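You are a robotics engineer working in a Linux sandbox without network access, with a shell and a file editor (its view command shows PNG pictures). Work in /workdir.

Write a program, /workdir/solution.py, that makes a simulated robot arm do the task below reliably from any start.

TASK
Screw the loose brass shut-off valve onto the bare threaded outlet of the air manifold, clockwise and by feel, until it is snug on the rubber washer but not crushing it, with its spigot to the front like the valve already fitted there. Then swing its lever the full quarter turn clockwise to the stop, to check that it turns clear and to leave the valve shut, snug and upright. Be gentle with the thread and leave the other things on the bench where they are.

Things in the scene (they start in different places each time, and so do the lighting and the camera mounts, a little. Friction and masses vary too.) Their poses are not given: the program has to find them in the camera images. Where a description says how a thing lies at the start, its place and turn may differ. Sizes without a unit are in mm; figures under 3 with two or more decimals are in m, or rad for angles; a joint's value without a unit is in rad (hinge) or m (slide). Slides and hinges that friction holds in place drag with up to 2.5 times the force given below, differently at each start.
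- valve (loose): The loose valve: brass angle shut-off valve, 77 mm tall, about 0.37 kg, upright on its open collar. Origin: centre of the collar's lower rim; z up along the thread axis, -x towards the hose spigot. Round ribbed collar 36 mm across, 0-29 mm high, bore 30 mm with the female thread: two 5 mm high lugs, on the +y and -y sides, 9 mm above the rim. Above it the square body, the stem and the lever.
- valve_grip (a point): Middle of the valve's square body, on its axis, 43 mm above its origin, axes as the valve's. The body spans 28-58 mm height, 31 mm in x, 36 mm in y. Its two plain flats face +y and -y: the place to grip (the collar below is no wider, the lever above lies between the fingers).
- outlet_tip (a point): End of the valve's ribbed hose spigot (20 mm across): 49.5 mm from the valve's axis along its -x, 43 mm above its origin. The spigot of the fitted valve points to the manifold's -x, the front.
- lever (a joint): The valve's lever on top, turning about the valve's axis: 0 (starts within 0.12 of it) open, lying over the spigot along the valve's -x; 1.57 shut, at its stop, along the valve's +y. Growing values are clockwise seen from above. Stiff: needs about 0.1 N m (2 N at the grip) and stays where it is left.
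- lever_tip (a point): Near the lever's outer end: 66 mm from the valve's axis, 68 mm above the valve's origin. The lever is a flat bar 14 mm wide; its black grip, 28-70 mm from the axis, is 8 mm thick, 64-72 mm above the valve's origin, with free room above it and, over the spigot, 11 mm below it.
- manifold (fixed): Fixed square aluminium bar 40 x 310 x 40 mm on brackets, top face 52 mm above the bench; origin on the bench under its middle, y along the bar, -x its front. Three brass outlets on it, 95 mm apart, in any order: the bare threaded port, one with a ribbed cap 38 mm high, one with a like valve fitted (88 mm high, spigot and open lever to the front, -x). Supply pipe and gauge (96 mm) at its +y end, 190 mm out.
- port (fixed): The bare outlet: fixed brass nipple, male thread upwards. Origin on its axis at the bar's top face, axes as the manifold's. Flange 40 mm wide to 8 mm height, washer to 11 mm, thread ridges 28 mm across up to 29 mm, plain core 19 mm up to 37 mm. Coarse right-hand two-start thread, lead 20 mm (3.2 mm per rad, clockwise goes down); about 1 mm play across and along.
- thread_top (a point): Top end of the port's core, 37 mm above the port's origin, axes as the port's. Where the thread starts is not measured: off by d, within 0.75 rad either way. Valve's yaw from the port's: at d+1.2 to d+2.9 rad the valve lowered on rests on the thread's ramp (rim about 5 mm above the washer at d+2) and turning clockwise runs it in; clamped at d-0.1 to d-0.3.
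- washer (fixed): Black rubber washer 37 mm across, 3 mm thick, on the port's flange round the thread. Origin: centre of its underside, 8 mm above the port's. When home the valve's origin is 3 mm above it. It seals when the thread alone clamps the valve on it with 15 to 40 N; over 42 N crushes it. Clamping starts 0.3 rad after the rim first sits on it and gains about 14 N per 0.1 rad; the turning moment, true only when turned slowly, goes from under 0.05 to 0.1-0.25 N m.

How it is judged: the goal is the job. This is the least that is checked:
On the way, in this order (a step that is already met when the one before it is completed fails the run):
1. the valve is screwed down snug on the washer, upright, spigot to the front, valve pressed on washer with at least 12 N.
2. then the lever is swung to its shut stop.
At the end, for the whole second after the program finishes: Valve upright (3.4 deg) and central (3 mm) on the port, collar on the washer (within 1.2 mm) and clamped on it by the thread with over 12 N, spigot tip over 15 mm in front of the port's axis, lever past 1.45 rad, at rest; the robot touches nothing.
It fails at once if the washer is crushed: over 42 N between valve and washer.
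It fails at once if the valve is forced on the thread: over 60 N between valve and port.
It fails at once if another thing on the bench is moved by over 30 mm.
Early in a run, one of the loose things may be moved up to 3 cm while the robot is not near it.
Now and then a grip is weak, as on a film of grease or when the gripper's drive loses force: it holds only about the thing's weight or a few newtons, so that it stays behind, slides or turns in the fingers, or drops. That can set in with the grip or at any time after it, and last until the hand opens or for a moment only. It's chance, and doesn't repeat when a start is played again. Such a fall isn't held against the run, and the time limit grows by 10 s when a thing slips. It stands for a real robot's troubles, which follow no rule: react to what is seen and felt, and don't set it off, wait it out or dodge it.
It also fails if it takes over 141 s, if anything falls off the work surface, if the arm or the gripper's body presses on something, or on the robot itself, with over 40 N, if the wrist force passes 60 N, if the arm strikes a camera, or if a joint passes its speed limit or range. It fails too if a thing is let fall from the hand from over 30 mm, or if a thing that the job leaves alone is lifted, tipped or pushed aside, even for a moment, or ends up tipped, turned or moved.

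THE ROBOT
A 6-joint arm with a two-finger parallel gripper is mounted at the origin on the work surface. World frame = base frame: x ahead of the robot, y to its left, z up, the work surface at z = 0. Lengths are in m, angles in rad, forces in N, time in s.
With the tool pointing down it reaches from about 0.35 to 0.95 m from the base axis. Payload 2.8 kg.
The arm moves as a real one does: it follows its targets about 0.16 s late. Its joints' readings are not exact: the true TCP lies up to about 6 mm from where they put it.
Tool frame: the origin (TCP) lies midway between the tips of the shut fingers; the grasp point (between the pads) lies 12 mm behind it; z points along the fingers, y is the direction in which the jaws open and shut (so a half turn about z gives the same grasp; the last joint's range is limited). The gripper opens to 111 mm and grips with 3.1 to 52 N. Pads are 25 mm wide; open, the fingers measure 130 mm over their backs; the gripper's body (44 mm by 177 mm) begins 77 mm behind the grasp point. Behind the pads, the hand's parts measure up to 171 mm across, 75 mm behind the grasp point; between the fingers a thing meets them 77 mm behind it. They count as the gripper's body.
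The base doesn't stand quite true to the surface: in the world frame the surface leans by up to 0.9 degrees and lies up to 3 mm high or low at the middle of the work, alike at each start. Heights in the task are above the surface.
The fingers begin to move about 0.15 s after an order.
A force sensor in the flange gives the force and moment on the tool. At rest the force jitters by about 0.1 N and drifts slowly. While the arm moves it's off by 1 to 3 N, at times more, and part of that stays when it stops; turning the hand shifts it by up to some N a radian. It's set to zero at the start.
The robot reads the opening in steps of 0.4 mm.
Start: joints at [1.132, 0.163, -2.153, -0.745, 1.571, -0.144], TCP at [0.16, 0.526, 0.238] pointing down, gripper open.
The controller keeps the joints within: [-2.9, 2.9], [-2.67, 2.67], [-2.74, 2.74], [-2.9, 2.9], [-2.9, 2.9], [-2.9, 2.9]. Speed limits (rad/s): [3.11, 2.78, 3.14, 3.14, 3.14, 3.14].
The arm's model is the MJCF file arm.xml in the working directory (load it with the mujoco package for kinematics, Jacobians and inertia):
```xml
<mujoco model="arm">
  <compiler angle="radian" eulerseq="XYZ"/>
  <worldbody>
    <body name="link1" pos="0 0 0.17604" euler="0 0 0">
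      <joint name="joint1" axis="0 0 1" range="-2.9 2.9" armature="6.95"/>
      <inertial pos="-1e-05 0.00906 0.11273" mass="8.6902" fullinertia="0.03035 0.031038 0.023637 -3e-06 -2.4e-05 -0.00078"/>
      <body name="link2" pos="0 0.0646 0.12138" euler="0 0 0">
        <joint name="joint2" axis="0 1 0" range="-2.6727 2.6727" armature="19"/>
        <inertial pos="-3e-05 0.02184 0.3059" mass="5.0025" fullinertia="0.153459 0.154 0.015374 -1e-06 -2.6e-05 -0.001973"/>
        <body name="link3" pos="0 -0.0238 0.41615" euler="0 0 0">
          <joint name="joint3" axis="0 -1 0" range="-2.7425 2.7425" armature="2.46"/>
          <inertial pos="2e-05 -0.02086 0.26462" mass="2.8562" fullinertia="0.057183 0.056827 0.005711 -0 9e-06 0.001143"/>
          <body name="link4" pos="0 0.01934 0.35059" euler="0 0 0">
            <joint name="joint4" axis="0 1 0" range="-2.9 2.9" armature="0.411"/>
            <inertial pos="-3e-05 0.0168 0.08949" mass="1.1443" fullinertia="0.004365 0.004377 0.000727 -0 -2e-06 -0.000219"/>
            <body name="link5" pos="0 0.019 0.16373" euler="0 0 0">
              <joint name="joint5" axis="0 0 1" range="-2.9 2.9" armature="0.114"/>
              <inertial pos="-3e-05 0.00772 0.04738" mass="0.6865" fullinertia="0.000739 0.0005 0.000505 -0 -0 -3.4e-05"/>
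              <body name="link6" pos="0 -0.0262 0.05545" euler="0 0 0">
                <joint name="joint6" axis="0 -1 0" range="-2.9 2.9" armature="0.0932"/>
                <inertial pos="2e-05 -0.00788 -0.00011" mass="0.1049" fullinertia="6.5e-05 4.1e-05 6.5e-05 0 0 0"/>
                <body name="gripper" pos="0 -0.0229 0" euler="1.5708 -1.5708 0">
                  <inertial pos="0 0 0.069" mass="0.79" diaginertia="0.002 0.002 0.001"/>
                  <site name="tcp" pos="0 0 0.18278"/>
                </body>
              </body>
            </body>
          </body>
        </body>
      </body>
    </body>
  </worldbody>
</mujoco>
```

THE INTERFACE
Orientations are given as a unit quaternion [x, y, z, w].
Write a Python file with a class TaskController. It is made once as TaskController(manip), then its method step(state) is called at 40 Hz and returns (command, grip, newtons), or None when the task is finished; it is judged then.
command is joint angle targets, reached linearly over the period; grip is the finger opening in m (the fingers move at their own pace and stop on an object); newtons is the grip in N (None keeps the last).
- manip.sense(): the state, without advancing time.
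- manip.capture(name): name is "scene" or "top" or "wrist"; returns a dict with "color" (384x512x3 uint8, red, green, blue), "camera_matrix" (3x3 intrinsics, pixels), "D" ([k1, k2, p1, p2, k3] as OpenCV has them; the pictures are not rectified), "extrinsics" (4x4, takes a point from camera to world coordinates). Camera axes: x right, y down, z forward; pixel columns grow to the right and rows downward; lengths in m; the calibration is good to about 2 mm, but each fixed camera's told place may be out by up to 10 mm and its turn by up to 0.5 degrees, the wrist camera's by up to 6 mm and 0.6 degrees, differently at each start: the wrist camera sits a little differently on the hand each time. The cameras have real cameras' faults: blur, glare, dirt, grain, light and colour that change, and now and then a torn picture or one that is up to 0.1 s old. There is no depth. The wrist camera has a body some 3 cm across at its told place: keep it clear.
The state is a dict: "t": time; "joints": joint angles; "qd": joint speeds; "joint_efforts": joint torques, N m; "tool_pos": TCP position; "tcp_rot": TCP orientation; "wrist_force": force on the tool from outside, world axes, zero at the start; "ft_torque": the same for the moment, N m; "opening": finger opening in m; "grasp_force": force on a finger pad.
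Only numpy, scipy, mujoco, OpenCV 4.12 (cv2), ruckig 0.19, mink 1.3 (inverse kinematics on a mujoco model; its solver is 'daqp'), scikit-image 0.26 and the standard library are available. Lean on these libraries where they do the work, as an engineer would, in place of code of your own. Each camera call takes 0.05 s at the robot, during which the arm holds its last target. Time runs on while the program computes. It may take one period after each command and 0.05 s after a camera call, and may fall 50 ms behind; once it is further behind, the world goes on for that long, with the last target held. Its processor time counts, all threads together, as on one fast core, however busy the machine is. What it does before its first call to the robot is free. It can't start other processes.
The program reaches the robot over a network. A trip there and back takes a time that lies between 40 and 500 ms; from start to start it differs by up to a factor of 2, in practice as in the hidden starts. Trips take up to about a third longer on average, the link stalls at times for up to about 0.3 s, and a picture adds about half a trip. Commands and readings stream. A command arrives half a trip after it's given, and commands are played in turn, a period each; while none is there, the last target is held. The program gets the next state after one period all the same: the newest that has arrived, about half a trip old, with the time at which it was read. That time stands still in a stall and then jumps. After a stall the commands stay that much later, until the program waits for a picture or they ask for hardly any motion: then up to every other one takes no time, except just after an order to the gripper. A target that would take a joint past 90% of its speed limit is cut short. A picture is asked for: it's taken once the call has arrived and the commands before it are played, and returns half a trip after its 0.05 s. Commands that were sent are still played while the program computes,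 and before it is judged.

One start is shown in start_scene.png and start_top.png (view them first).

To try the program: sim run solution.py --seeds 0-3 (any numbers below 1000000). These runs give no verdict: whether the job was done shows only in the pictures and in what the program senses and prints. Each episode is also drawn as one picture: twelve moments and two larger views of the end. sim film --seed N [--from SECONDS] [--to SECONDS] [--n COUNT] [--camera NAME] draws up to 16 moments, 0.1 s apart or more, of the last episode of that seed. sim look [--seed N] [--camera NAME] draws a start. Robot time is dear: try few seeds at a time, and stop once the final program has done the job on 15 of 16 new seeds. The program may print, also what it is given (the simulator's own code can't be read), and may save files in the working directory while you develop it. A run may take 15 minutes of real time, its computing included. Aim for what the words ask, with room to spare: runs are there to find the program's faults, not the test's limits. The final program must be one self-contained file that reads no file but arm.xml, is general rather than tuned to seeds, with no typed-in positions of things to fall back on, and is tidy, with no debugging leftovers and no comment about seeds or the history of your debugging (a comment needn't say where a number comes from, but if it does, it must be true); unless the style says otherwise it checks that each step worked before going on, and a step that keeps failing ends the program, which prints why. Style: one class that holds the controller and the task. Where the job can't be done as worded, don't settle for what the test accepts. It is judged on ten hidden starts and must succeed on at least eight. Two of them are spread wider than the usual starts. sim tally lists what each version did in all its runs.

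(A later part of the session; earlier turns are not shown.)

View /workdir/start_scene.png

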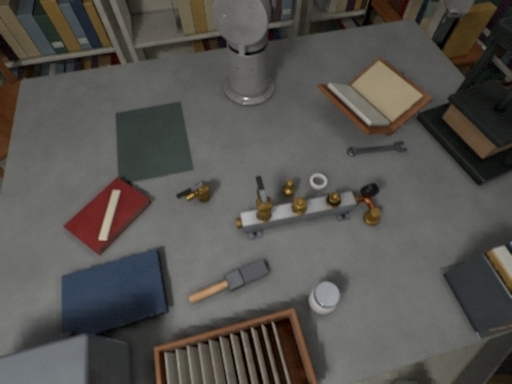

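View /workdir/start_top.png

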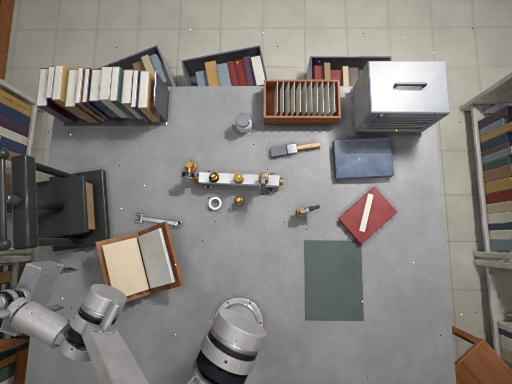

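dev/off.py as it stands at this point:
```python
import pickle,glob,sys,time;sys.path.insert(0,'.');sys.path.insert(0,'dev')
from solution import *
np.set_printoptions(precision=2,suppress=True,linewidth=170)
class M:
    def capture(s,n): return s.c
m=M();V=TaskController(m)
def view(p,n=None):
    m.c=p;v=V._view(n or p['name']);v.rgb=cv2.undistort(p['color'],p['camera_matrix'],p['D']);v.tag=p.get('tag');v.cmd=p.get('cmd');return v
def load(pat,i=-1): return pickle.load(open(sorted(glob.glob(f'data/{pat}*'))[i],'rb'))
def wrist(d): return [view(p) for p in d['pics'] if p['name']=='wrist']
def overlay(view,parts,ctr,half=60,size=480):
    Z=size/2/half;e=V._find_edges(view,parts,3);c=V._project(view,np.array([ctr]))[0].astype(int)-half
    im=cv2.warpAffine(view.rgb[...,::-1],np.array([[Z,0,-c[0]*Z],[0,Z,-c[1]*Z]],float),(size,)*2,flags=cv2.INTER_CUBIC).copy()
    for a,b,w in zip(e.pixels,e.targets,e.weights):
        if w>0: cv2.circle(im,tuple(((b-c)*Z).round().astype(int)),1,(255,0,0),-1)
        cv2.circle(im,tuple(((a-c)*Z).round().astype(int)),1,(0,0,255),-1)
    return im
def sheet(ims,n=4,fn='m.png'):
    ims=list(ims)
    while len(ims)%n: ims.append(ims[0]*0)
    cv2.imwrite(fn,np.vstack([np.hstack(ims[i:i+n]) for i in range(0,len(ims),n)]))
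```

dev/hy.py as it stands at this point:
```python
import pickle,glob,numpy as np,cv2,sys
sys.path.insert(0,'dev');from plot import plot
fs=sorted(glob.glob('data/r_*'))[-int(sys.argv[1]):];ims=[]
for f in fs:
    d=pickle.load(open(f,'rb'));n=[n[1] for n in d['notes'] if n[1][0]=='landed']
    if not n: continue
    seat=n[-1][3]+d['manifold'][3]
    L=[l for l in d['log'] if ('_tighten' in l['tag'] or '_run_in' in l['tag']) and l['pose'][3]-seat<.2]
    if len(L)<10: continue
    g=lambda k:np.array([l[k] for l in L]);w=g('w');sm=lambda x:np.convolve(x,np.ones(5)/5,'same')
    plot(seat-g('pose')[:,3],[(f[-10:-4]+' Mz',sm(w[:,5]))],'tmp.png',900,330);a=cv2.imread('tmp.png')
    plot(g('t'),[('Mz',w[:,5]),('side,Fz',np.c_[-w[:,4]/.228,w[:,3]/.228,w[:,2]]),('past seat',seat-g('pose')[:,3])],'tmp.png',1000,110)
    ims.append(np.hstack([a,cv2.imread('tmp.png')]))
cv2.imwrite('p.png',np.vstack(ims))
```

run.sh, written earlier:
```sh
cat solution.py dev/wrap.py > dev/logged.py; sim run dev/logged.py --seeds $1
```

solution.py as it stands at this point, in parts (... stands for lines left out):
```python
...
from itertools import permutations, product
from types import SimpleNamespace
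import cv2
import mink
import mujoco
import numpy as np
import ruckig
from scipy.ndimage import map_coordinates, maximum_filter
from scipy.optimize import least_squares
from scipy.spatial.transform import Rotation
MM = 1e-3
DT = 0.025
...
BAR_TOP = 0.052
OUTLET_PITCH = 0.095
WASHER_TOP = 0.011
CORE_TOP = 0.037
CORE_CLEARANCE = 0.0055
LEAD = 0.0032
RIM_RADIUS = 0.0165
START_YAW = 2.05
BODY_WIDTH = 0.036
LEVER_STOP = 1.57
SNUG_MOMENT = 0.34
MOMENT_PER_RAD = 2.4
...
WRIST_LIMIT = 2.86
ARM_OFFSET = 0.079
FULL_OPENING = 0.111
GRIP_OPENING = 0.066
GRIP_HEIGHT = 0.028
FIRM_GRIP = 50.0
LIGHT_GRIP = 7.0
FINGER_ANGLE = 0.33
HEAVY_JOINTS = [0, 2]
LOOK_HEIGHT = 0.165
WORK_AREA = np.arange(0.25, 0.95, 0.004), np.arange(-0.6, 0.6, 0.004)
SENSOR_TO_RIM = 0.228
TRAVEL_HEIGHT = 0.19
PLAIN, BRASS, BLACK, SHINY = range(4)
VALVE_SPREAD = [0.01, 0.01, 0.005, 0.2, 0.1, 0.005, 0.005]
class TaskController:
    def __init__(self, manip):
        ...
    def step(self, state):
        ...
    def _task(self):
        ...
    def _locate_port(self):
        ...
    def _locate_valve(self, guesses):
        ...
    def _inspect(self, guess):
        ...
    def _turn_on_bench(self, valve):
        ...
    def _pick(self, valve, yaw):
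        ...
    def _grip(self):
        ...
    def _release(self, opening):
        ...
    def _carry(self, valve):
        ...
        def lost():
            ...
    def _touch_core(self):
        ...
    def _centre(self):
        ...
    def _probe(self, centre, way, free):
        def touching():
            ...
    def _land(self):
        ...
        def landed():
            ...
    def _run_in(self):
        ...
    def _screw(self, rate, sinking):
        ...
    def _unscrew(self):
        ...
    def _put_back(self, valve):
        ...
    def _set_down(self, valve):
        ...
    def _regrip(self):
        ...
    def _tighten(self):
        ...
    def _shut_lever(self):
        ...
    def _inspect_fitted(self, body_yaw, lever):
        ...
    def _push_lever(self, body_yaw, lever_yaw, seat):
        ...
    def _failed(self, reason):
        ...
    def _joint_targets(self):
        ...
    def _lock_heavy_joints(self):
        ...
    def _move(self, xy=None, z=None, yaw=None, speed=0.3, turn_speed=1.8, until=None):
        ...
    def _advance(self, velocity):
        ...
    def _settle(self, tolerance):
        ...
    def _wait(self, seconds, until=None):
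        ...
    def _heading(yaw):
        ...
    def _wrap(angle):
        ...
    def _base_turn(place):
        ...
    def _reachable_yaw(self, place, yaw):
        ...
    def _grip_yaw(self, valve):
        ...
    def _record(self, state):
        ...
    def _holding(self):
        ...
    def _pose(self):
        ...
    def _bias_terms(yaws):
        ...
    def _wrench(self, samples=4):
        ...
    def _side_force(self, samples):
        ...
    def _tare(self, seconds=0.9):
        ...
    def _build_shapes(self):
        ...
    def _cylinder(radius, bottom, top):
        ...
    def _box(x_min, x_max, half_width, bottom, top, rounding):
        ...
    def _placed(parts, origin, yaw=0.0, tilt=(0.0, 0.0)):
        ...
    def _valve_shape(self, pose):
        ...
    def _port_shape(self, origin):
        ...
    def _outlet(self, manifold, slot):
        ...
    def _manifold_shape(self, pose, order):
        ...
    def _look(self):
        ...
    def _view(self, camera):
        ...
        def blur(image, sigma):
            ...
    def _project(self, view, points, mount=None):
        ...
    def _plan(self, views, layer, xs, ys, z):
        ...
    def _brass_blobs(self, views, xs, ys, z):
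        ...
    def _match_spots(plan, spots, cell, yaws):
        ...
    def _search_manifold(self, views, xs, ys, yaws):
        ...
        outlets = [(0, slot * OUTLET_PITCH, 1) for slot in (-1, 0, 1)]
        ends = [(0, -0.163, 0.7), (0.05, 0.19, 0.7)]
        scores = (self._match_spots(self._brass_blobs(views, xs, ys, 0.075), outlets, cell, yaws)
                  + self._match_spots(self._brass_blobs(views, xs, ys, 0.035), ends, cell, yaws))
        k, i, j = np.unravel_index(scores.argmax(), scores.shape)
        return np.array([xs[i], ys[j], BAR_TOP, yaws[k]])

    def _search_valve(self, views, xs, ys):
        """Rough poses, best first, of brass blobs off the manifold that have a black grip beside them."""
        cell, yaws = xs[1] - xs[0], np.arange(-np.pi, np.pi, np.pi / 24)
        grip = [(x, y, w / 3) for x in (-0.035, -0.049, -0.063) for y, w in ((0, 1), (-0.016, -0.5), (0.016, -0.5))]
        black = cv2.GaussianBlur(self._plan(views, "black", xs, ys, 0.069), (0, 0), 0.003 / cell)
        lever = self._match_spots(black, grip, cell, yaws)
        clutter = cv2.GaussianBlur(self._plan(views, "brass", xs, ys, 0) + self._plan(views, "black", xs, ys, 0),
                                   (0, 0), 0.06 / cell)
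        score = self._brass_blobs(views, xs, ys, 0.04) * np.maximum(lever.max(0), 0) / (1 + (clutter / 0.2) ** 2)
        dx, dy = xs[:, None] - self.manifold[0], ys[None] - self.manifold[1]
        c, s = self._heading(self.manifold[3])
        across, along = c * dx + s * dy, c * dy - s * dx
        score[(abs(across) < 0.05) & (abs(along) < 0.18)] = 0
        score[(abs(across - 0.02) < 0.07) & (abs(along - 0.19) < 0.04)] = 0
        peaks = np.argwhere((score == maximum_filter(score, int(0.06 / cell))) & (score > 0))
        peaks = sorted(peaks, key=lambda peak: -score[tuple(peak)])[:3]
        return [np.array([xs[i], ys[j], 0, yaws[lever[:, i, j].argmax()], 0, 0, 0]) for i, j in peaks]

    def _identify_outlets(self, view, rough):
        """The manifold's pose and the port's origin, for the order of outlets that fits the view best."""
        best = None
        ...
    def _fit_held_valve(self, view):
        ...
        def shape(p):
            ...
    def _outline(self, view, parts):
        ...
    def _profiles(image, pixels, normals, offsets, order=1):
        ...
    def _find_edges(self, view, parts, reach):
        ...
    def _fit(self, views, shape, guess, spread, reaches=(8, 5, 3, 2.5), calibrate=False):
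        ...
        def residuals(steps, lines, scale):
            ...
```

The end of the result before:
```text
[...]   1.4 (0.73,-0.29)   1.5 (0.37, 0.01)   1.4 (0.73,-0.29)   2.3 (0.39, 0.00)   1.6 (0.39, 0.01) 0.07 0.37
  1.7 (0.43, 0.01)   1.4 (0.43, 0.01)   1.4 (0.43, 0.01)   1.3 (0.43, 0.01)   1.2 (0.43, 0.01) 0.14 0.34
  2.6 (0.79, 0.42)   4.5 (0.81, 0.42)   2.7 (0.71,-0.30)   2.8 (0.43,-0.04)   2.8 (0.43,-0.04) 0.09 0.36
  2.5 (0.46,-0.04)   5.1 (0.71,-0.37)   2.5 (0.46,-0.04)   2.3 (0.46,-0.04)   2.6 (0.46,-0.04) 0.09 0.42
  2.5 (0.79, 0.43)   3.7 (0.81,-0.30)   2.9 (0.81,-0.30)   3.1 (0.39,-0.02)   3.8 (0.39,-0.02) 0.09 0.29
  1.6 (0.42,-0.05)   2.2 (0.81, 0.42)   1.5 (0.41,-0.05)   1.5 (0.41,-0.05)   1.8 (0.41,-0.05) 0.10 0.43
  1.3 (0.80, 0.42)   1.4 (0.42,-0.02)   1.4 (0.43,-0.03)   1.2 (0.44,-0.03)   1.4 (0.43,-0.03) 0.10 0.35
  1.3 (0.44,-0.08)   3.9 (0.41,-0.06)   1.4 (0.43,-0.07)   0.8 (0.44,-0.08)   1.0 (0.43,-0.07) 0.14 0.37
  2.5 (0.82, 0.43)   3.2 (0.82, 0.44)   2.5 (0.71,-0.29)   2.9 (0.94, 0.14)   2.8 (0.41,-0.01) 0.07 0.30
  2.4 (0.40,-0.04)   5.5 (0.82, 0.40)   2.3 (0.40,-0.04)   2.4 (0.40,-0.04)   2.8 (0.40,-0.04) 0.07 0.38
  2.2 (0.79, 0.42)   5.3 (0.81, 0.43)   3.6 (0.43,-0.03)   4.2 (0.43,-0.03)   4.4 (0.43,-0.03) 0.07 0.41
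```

```bash
cd /workdir; python - <<'EOF'
s=open('solution.py').read()
def between(a,b,new):
    global s
    i=s.index(a);j=s.index(b,i);s=s[:i]+new+s[j:]
between("    def _search_valve(","        dx, dy = xs",'''    def _search_valve(self, views, xs, ys):
        """Rough poses, best first, of brass blobs off the manifold that have a black grip beside them."""
        def blur(plan, size):
            return cv2.GaussianBlur(plan, (0, 0), size / cell)

        cell, yaws = xs[1] - xs[0], np.arange(-np.pi, np.pi, np.pi / 24)
        grip = [(x, y, w / 3) for x in (-0.035, -0.049, -0.063) for y, w in ((0, 1), (-0.016, -0.5), (0.016, -0.5))]
        levers = [self._match_spots(blur(self._plan([view], "black", xs, ys, 0.069), 0.003), grip, cell, yaws)
                  for view in views]
        lever = np.sqrt((np.maximum(levers[0], 0) + 0.02) * (np.maximum(levers[-1], 0) + 0.02))
        # Two cameras see the bench alike except around tall things, which the hand should keep away from.
        shades = [np.log(self._plan([view], "grey", xs, ys, 0) + 0.05) for view in views]
        difference = shades[0] - shades[-1]
        tall = blur(abs(difference - blur(difference, 0.04)), 0.07)
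        score = self._brass_blobs(views, xs, ys, 0.04) * lever.max(0) / (1 + (tall / 0.22) ** 6)
''')
s=s.replace("key=lambda peak: -score[tuple(peak)])[:3]","key=lambda peak: -score[tuple(peak)])[:3]\n        self.note('cands',[round(float(score[tuple(p)]),3) for p in peaks])")
open('solution.py','w').write(s)
EOF
cat > dev/t3.py <<'EOF'
from off import *
V.note=lambda *a:print(*a,end=' ')
for f in sorted(glob.glob('data/e0*')):
    d=pickle.load(open(f,'rb'));vs=[view(d[n],n) for n in('top','scene')]
    V.manifold=V._search_manifold(vs,*WORK_AREA,np.arange(-np.pi,np.pi,.05));print(*[c[[0,1,3]] for c in V._search_valve(vs,*WORK_AREA)])
EOF
python dev/t3.py; sed -i "/self.note(' order'/d" solution.py; sh run.sh 0,2,3,4; python dev/hy.py 4
```

View /workdir/p.png

```text
cands [0.291, 0.072, 0.062] [ 0.54 -0.16 -0.13] [0.79 0.34 1.57] [ 0.34  0.57 -0.52]
cands [0.223, 0.057, 0.048] [ 0.5  -0.18 -3.14] [ 0.41 -0.04  1.18] [ 0.5   0.6  -3.14]
cands [0.409, 0.054, 0.054] [ 0.55 -0.32  2.23] [0.55 0.22 2.36] [ 0.46 -0.05  0.65]
cands [0.103, 0.1, 0.086] [ 0.67  0.35 -0.26] [ 0.55 -0.27 -0.13] [0.5  0.6  3.01]
cands [0.331, 0.14, 0.076] [ 0.61 -0.34 -1.05] [ 0.43  0.01 -3.14] [0.51 0.59 3.01]
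cands [0.293, 0.119, 0.075] [ 0.44 -0.35  0.79] [ 0.51  0.6  -3.14] [ 0.35  0.57 -0.39]
cands [0.374, 0.067, 0.058] [ 0.45 -0.38 -0.65] [ 0.47 -0.05  0.13] [ 0.95  0.14 -1.57]
cands [0.25, 0.066, 0.065] [ 0.51 -0.2   0.79] [ 0.78  0.35 -1.96] [ 0.51  0.58 -3.14]
cands [0.119, 0.066, 0.047] [ 0.5  -0.37  0.65] [ 0.61  0.24 -0.13] [0.51 0.59 3.01]
cands [0.13, 0.096, 0.084] [ 0.59 -0.16  1.18] [0.79 0.35 1.57] [ 0.42 -0.02  2.49]
cands [0.145, 0.051, 0.03] [ 0.43 -0.36  0.13] [ 0.44 -0.08 -3.01] [ 0.63  0.1  -3.14]
cands [0.262, 0.124, 0.089] [ 0.54 -0.18 -1.05] [0.51 0.59 3.01] [ 0.78  0.35 -1.96]
cands [0.245, 0.049, 0.048] [ 0.61 -0.19  0.13] [ 0.51  0.37 -2.62] [0.5  0.6  3.01]
cands [0.36, 0.053, 0.042] [ 0.44 -0.2   0.39] [0.51 0.6  3.01] [ 0.44 -0.03  2.23]
seed 0: ran (83.49 s, 0.88 s of it while the program computed)
  peaks (forces smoothed over 0.04 s; joint_speed as a share of its limit): {'wrist_N': 9.67, 'joint_speed': 0.57}
  printed:
       0.0 cands [0.261, 0.07, 0.061]
      11.9 port [603.321 191.915  53.642] [-0.898 -4.464 -1.106 -1.834  0.679  0.239] 0.6876159138478287
      15.5 cands [0.392, 0.053]
      15.5 valve far [(array([ 546.281, -174.267,    4.43 ,  -26.368]), 0.71), (array([  546.462,   -81.713,     1.726, -2790.823]), 0.06)]
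      17.9 valve both [ 546.559 -175.117    7.707  -26.662  120.329   -0.734    1.715] 0.7073038745576643
      24.8 held 31.17886565301429 -0.020359531102204263 0.545977233013361
      30.1 depth 28.573648616916532
      37.3 touch 6.376963163618317 5.30749861682226 11.684461780440577
      43.7 touch 5.82964331262 6.165062239924492 11.99470555254449
      51.3 landed 7.702795750805482 seat -0.35667953787750245
      60.0 seated -0.09013815950702653 11.113827820040918 [ 0.483 -1.273  1.674 -0.249  0.086  0.047]
      66.9 tight True -0.3019973755250588 0.20018203636686005 [ 0.688  1.376  0.711  0.416 -0.168  0.361] 1.9682763242005241
      69.2 fitted [ -1.44    1.674  -3.822  14.391 125.812  -0.76    1.03 ] 0.658460021182629
      79.7 stop True 0.3027558971006421 -0.0006369873819730421
      81.9 fitted [  -0.709    0.87    -3.815    4.955 1562.187   -1.185   -4.642] 0.5099902645907368
    data/r_1799220052076.pkl
seed 2: ran (98.92 s, 0.86 s of it while the program computed)
  peaks (forces smoothed over 0.04 s; joint_speed as a share of its limit): {'wrist_N': 21.05, 'joint_speed': 0.58}
  printed:
       0.0 cands [0.254, 0.074, 0.059]
      13.4 port [572.083 211.706  51.3  ] [  1.493  -3.994  -0.552   1.908 -10.952 -10.295] 0.7086677373555645
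      17.6 cands [0.335, 0.031]
      17.6 valve far [(array([  512.595,  -183.939,     1.918, -3011.732]), 0.66), (array([ 409.949,  -80.48 ,    1.189, 2477.822]), 0.1)]
      20.1 valve both [  512.929  -184.204     2.405 -3002.928    49.068    -6.878    -7.281] 0.7149609953025742
      28.9 held 30.40327761464578 -0.010608619831195728 0.4873973085784199
      35.7 depth 25.627610878477647
      43.7 touch 6.045828477500454 6.840431335736615 12.886259813237068
      52.2 touch 7.174581335972819 5.6097119495847005 12.78429328555752
      62.2 landed 5.491615651665904 seat 0.33416996497095386
      68.9 seated -0.06595707786560565 11.205170396246286 [-2.285  0.853 -5.815  0.012  0.627  0.075]
      76.2 tight False -0.31532192104459333 0.2138728171129222 [ -7.48    2.696 -19.723   0.378   1.447   0.109] 6.559357237429653
      81.2 tight True -0.38518116331737273 0.06869557944940669 [-3.741  1.534  2.282  0.295  0.79   0.35 ] 3.6990528177904625
      83.9 fitted [-1.414 -0.522 -2.33  13.836 65.56  -2.11  -0.846] 0.6493896136007208
      94.7 stop True 0.235649664685604 -0.004470526291354804
      97.2 fitted [  -3.534   -1.307   -9.002   -0.935 1557.43    -1.214   -1.384] 0.6603553368567117
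    data/r_1799220084165.pkl
seed 3: ran (109.69 s, 0.92 s of it while the program computed)
  peaks (forces smoothed over 0.04 s; joint_speed as a share of its limit): {'wrist_N': 15.51, 'joint_speed': 0.57}
  printed:
       0.0 cands [0.413, 0.062, 0.054]
      13.2 port [607.753  95.97   55.274] [-0.779  0.576  0.422  5.105  4.672  0.256] 0.7328188590530187
      16.4 cands [0.484]
      16.4 valve far [(array([ 573.786, -336.88 ,    4.595, 2305.82 ]), 0.65)]
      18.9 valve both [ 574.225 -335.954    9.339 2316.979   46.278   -7.369   -2.072] 0.6837496858170671
      30.7 cands [0.387]
      30.7 valve far [(array([ 570.546, -325.964,    1.444, 1736.732]), 0.72)]
      33.2 valve both [ 572.143 -325.787    8.408 1746.371   52.332  -10.434    0.234] 0.7138630253633932
      40.4 held 29.97271442773348 0.012085939441871085 0.5006315175105048
      46.2 depth 26.771075010132144
      54.3 touch 6.675611082766096 5.494454182836102 12.170065265602197
      61.8 touch 5.369259857891006 6.789971194026015 12.159231051917022
      73.5 landed 3.4698646709655883 seat 0.9659796981511974
      78.3 seated -0.06166815354455102 11.357218312170527 [-1.443 -2.016 -4.422 -0.417  0.233  0.024]
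      86.0 tight True -0.29574614175812375 0.19356405566025892 [-3.519 -1.639 14.076 -0.733  0.482  0.36 ] 3.8470241518514836
      90.9 tight True -0.34897512868817426 0.052777574062601196 [-2.359 -1.537  2.828 -0.286  0.425  0.372] 2.2471579803912567
      93.7 fitted [-1.058 -0.145 -4.482 17.004 69.301 -2.964  0.04 ] 0.6445421839465856
     105.6 stop True 0.2372735583706561 -0.030469659044363717
     108.0 fitted [  -1.088    0.622   -3.782   38.27  1598.679    3.77     0.725] 0.5915073658553055
    data/r_1799220071441.pkl
seed 4: ran (94.95 s, 0.95 s of it while the program computed)
  peaks (forces smoothed over 0.04 s; joint_speed as a share of its limit): {'wrist_N': 13.45, 'joint_speed': 0.57}
  printed:
       0.0 cands [0.336, 0.148, 0.073]
      13.9 port [707.492   4.782  51.369] [-0.471  0.476  0.674  0.779  2.789  4.127] 0.7717184454834964
      17.1 cands [0.512, 0.116, 0.075]
      17.1 valve far [(array([  632.41 ,  -356.555,     0.333, -1136.616]), 0.75), (array([  714.186,  -316.466,     1.405, -1632.567]), 0.13), (array([  717.696,  -365.03 ,    -2.219, -1247.967]), 0.21)]
      19.9 valve both [  632.853  -356.359     3.387 -1133.964    56.416    -0.243     2.697] 0.8004500469437543
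      27.4 held 25.7760176443412 -0.016980354936165565 0.5594269621324858
      34.4 depth 25.058263337904478
      42.1 touch 4.932426544799877 7.961860773737278 12.894287318537156
      50.5 touch 6.776240076787547 5.860421636841674 12.636661713629222
      62.2 landed 3.335419603723449 seat 1.007468669601665
      67.0 seated -0.06746851394457742 11.13711070753412 [ 4.226  1.073  9.122  0.125 -0.773  0.083]
      76.5 tight True -0.4086072190785462 0.30675321322861365 [-4.046  0.337  6.203 -0.209  0.494  0.312] 2.3539526868596345
      79.5 fitted [-1.862 -0.324 -5.246 19.132 82.009 -3.84  -0.344] 0.8058222087273128
      90.8 stop True 0.24304317629614264 -0.017863167935216917
      93.3 fitted [  -1.425    0.153   -5.152   18.349 1592.162    2.06     2.87 ] 0.7162879005327396
    data/r_1799220070354.pkl
seed 0 drawn, picture: /workdir/pics/film_32_0.png
seed 2 drawn, picture: /workdir/pics/film_32_2.png
seed 3 drawn, picture: /workdir/pics/film_32_3.png
seed 4 drawn, picture: /workdir/pics/film_32_4.png
4 run
```

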